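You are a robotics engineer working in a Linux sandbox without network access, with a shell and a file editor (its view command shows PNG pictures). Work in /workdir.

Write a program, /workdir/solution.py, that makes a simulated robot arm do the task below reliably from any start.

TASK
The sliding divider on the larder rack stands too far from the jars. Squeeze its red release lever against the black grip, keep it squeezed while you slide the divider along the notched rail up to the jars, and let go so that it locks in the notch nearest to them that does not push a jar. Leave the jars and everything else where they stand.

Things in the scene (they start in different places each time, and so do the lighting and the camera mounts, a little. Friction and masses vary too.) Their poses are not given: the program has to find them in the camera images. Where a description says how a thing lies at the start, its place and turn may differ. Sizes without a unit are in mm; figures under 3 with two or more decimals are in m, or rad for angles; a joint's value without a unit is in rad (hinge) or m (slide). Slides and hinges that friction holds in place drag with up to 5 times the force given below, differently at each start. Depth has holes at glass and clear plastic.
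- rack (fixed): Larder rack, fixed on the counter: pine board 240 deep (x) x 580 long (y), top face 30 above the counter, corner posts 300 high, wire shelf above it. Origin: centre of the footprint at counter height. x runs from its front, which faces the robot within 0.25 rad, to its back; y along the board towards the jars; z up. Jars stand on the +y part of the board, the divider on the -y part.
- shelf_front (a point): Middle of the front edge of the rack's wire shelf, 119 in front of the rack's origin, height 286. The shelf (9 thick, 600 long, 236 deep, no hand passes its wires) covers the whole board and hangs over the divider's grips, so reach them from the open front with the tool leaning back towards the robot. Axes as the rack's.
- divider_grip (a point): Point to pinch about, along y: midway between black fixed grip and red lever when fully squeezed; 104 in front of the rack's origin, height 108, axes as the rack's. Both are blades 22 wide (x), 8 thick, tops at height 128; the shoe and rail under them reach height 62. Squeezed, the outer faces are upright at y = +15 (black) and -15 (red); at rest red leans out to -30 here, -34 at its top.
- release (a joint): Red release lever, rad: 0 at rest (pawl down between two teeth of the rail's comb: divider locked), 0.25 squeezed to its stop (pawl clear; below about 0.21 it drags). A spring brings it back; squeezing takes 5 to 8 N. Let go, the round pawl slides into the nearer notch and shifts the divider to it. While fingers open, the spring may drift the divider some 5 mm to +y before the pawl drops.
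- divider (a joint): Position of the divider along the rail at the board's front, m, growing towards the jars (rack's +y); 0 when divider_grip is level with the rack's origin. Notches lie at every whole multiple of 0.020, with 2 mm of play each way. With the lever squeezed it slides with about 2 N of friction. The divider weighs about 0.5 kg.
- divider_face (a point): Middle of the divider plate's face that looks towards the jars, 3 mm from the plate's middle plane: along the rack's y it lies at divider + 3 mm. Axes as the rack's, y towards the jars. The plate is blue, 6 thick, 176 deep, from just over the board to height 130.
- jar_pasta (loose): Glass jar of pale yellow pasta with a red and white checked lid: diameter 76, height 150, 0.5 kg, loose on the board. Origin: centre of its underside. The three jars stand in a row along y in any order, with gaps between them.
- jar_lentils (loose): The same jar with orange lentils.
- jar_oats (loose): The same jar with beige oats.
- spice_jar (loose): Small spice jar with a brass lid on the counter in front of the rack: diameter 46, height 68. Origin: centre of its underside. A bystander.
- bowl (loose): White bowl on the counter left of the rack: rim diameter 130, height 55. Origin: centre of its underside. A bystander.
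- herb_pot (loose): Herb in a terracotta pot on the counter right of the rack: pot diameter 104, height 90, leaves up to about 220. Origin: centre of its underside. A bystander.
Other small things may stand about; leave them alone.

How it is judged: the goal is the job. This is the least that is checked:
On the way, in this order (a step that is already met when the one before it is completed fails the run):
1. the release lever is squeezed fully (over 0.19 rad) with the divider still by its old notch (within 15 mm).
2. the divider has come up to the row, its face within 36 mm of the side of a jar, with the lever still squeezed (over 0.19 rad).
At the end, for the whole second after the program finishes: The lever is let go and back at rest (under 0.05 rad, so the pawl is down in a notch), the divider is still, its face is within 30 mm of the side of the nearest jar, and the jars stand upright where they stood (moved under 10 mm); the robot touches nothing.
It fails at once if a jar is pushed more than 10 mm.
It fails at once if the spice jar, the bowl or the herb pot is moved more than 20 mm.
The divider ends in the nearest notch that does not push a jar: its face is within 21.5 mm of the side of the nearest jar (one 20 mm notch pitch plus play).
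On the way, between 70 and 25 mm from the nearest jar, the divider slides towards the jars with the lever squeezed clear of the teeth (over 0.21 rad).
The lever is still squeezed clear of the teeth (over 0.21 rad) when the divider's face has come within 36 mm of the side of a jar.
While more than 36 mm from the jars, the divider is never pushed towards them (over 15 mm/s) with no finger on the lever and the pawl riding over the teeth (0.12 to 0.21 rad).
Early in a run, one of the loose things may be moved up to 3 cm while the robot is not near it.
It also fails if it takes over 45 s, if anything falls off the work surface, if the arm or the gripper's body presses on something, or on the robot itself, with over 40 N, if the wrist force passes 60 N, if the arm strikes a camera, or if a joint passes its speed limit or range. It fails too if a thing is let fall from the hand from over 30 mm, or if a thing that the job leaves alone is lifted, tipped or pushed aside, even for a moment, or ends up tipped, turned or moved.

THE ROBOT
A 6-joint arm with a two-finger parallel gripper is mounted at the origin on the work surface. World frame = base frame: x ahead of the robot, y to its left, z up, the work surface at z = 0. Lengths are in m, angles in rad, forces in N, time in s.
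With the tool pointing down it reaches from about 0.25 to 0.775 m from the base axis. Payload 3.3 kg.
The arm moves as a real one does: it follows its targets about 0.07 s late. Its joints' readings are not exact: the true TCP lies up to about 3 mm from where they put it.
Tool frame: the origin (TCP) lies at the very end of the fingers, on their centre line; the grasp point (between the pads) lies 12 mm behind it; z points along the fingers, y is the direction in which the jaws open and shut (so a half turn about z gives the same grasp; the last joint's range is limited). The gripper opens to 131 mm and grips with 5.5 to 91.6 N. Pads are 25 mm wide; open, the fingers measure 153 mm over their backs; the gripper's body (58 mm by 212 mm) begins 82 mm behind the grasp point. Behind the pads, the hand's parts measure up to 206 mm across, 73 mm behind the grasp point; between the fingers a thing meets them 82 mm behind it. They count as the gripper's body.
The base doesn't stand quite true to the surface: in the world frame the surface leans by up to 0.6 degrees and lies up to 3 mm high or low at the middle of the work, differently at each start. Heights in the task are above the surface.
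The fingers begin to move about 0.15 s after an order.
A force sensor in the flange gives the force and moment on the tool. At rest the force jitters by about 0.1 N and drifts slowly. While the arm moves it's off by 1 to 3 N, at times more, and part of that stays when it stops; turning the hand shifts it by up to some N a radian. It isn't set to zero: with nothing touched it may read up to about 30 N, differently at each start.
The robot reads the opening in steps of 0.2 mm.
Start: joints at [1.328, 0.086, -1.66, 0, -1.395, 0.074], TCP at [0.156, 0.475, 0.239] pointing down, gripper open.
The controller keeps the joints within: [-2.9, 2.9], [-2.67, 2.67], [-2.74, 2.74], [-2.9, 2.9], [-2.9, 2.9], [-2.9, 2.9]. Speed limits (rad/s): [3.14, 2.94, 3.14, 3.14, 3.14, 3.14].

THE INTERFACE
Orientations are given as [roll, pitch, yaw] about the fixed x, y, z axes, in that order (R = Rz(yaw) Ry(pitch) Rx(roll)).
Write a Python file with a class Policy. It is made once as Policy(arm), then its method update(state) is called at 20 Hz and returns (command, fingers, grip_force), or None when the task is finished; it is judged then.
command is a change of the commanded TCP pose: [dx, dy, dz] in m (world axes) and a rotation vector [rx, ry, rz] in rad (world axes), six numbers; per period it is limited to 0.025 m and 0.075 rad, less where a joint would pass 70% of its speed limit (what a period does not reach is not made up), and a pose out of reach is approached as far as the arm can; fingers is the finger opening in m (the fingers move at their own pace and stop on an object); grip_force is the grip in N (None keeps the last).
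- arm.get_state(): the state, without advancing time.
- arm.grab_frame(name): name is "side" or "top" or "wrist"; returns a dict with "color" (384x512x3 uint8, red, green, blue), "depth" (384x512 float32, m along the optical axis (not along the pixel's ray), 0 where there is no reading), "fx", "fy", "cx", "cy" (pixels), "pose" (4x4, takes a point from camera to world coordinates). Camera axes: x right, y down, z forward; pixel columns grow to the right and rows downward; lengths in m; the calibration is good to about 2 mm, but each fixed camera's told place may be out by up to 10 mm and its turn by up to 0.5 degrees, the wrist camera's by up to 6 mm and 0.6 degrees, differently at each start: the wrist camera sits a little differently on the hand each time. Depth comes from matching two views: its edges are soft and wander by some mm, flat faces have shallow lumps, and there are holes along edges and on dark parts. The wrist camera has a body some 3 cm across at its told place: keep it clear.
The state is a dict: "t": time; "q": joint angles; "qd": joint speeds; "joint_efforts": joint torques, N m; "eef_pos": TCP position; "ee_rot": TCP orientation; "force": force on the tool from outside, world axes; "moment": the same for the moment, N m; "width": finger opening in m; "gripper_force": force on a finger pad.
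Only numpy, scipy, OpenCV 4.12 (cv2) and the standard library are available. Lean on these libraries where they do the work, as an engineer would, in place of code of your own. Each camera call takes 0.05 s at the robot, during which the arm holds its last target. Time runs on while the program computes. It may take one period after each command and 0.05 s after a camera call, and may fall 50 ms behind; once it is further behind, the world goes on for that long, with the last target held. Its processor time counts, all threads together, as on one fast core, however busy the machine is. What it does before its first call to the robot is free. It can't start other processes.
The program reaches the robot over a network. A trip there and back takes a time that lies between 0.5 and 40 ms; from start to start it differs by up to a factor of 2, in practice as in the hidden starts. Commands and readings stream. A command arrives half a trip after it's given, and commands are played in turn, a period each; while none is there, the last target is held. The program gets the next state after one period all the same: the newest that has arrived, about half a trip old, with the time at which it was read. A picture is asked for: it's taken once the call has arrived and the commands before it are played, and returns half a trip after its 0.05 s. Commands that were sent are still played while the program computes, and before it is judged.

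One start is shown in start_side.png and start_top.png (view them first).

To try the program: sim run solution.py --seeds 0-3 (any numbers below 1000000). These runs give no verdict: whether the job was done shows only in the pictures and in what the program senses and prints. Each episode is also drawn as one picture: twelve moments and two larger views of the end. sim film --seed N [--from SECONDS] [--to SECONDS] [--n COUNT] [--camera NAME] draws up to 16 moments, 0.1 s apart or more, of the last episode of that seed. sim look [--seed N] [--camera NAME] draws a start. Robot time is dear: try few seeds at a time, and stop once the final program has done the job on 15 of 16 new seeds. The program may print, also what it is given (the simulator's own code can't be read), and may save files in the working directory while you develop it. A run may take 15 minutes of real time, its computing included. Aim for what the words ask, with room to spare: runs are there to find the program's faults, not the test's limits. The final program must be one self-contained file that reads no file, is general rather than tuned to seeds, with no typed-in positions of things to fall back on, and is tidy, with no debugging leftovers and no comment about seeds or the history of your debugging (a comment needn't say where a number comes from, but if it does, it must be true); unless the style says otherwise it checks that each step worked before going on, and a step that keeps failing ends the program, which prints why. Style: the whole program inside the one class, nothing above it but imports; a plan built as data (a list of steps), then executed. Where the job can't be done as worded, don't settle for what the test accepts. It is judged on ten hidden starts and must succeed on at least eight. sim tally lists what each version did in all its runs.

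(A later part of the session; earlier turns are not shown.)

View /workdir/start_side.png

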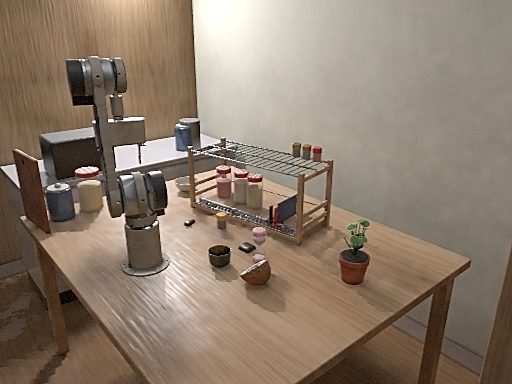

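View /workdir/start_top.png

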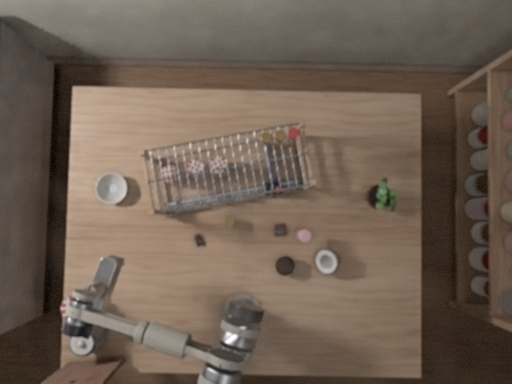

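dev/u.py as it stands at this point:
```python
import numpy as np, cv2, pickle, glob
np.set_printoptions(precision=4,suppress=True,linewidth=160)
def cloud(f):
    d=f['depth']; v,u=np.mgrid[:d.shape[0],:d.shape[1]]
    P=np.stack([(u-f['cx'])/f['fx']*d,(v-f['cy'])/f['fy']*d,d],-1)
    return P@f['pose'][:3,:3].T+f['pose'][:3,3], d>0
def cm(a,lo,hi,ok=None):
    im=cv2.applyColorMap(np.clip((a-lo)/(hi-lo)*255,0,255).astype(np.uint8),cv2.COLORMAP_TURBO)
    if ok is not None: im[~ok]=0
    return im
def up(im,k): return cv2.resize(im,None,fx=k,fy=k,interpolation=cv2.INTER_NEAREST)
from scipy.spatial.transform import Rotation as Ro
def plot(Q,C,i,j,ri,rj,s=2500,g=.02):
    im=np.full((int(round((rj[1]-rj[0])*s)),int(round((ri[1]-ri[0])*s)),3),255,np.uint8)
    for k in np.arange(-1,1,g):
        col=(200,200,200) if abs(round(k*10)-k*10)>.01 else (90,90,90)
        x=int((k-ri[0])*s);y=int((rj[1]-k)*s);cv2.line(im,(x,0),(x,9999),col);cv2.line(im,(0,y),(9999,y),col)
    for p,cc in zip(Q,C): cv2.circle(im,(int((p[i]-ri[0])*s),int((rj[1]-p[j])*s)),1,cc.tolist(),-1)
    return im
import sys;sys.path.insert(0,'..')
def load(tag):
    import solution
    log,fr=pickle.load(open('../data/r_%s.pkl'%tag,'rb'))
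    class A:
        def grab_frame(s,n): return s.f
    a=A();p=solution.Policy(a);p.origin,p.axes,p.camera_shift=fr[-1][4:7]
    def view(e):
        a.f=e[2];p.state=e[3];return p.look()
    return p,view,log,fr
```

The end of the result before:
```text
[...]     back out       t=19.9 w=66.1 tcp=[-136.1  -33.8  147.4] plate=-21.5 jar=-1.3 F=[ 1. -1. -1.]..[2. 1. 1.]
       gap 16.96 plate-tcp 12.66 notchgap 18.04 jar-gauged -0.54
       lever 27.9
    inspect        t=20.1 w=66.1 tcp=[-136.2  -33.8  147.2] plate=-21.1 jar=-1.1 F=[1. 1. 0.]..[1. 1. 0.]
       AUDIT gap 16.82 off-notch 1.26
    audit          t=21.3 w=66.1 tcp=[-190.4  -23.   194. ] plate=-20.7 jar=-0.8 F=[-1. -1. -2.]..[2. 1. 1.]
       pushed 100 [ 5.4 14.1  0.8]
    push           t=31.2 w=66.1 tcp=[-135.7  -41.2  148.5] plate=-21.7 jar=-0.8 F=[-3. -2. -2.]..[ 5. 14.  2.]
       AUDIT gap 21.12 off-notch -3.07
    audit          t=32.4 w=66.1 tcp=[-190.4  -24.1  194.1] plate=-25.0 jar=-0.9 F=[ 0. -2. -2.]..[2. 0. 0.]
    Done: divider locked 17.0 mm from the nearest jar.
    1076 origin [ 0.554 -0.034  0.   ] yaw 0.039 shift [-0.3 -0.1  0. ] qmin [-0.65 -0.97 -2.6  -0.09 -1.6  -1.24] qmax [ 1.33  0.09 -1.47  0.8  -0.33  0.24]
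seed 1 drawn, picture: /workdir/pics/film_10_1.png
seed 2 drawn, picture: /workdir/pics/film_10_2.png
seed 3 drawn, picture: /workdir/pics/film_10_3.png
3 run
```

```bash
cd /workdir/dev; python3 - <<'E'
from u import *
T=[]
for tag in ('2137','5834','1076'):
    log,fr=pickle.load(open('../data/r_%s.pkl'%tag,'rb'))
    o,ax=fr[-1][4:6];r=[]
    for s,st,F,fi in log:
        if s=='let go': p=ax.inv().apply(st['eef_pos']-o)*1e3; r.append([st['width']*1e3,p[1]+st['width']*500,F[1],st['gripper_force']])
    r=np.array(r)[:40];r[:,1]-=r[0,1];T.append(r)
print(np.hstack(T).round(1))
E
```

View /workdir/pics/film_10_2.png

```text
[[ 29.6   0.   -3.2  20.   29.6   0.   -3.8  20.   29.6   0.  -10.   20. ]
 [ 29.6   0.   -3.1  20.   29.6   0.   -3.9  20.   29.6   0.  -10.1  20. ]
 [ 29.6   0.1  -3.5  20.   29.6   0.   -3.8  20.   29.6   0.  -10.6  20. ]
 [ 29.8   0.5  -3.   20.1  29.6   0.   -3.5  20.   29.6   0.2  -9.9  20. ]
 [ 30.2   0.7  -2.9   5.5  30.2   0.3  -4.3   5.   30.2   0.5  -8.2   4.1]
 [ 30.9   0.8  -2.5   5.5  30.9   0.6  -3.6   4.9  30.9   0.6  -6.4   3.1]
 [ 31.7   0.8  -2.    5.6  31.7   0.8  -3.3   5.1  31.5   0.6  -5.8   3. ]
 [ 32.5   0.7  -1.1   5.9  32.5   0.8  -1.6   5.7  32.5   0.6  -5.6   2.9]
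 [ 33.2   0.7   0.5   6.4  33.2   0.7   1.5   7.   33.2   0.5  -5.    2.8]
 [ 34.    0.7   1.5   6.8  34.    0.7   1.9   6.8  34.    0.4  -3.1   3.8]
 [ 35.    0.7   2.6   7.   35.    0.7   2.4   7.   34.8   0.4  -4.    3.1]
 [ 35.7   0.7   3.7   7.2  35.7   0.7   2.7   7.   35.5   0.3  -2.9   3.3]
 [ 36.5   0.6   4.2   7.   36.5   0.7   3.4   7.1  36.5   0.4  -2.8   3.3]
 [ 37.2   0.5   4.    6.8  37.2   0.6   3.6   7.1  37.2   0.4  -2.8   3.3]
 [ 38.2   0.5   3.4   6.6  38.2   0.7   4.3   6.9  38.    0.3  -2.4   3.3]
 [ 39.    0.3   3.5   6.4  39.    0.6   4.5   6.7  38.8   0.3  -1.4   3.5]
 [ 39.7   0.2   3.8   6.3  39.7   0.5   4.4   6.4  39.7   0.3   0.6   4.4]
 [ 40.5   0.1   3.9   6.1  40.5   0.3   4.9   6.2  40.5   0.2   3.    5.5]
 [ 41.3   0.    4.    6.   41.3   0.2   4.7   5.9  41.3   0.2   5.5   6.6]
 [ 42.2   0.    4.2   5.9  42.2   0.1   4.9   5.7  42.2   0.2   8.    7.6]
 [ 43.   -0.    4.    5.8  43.   -0.4   4.7   5.7  43.    0.1   8.9   8.1]
 [ 43.7  -0.1   3.7   5.5  43.7  -1.    4.7   5.6  43.7   0.1   9.9   8.3]
 [ 44.5  -0.1   3.4   5.3  44.5  -1.6   6.1   6.7  44.5   0.1   9.8   8.3]
 [ 45.3  -0.1   2.7   5.   45.5  -1.5   8.7   6.5  45.5   0.1  10.1   8.1]
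 [ 46.2  -0.1   3.    4.8  46.2  -1.5   6.7   5.6  46.2   0.1   9.3   7.3]
 [ 47.   -0.1   2.9   4.6  47.   -1.4   4.5   4.7  47.   -0.    8.5   7.1]
 [ 47.8  -0.2   4.6   5.1  47.8  -1.4   2.4   4.   47.8  -0.1   8.5   6.9]
 [ 48.5  -0.4   4.2   5.   48.5  -1.5   2.9   3.8  48.5  -0.2   8.2   6.8]
 [ 49.3  -0.6   3.6   1.9  49.3  -1.5   3.3   1.1  49.5  -0.1   8.8   4.4]
 [ 50.   -0.8   3.6   1.9  50.   -1.4   2.    0.4  50.2  -0.1   8.6   4.1]
 [ 51.   -0.9   3.6   1.9  50.8  -1.4   1.3   0.   51.   -0.1   7.4   3.9]
 [ 51.8  -1.1   3.8   1.9  51.8  -1.2   1.4   0.   51.8  -0.1   4.2   2.3]
 [ 52.5  -1.2   3.8   1.9  52.5  -0.9   1.6   0.   52.5   0.   -0.3   0. ]
 [ 52.9  -1.3   4.2   1.9  52.9  -0.7   1.2   0.   52.9  -0.    0.9   0.4]
 [ 52.9  -1.5   4.    1.9  52.9  -0.7   1.2   0.   52.9  -0.1   2.3   1.2]
 [ 53.1  -1.6   4.4   1.9  52.9  -0.7   1.2   0.   53.1  -0.    2.8   1.6]
 [ 53.1  -1.7   4.5   1.9  52.9  -0.7   1.4   0.   53.1  -0.1   3.7   1.9]
 [ 56.9   0.    0.3   0.   56.7   1.2   1.2   0.   56.9   1.7  -0.6   0. ]
 [ 62.6   2.7   0.6   0.   62.6   4.2   1.3   0.   62.6   4.4  -0.3   0. ]
 [ 64.9   3.7   0.4   0.   64.9   5.3   1.3   0.   64.9   5.4  -0.2   0. ]]
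```

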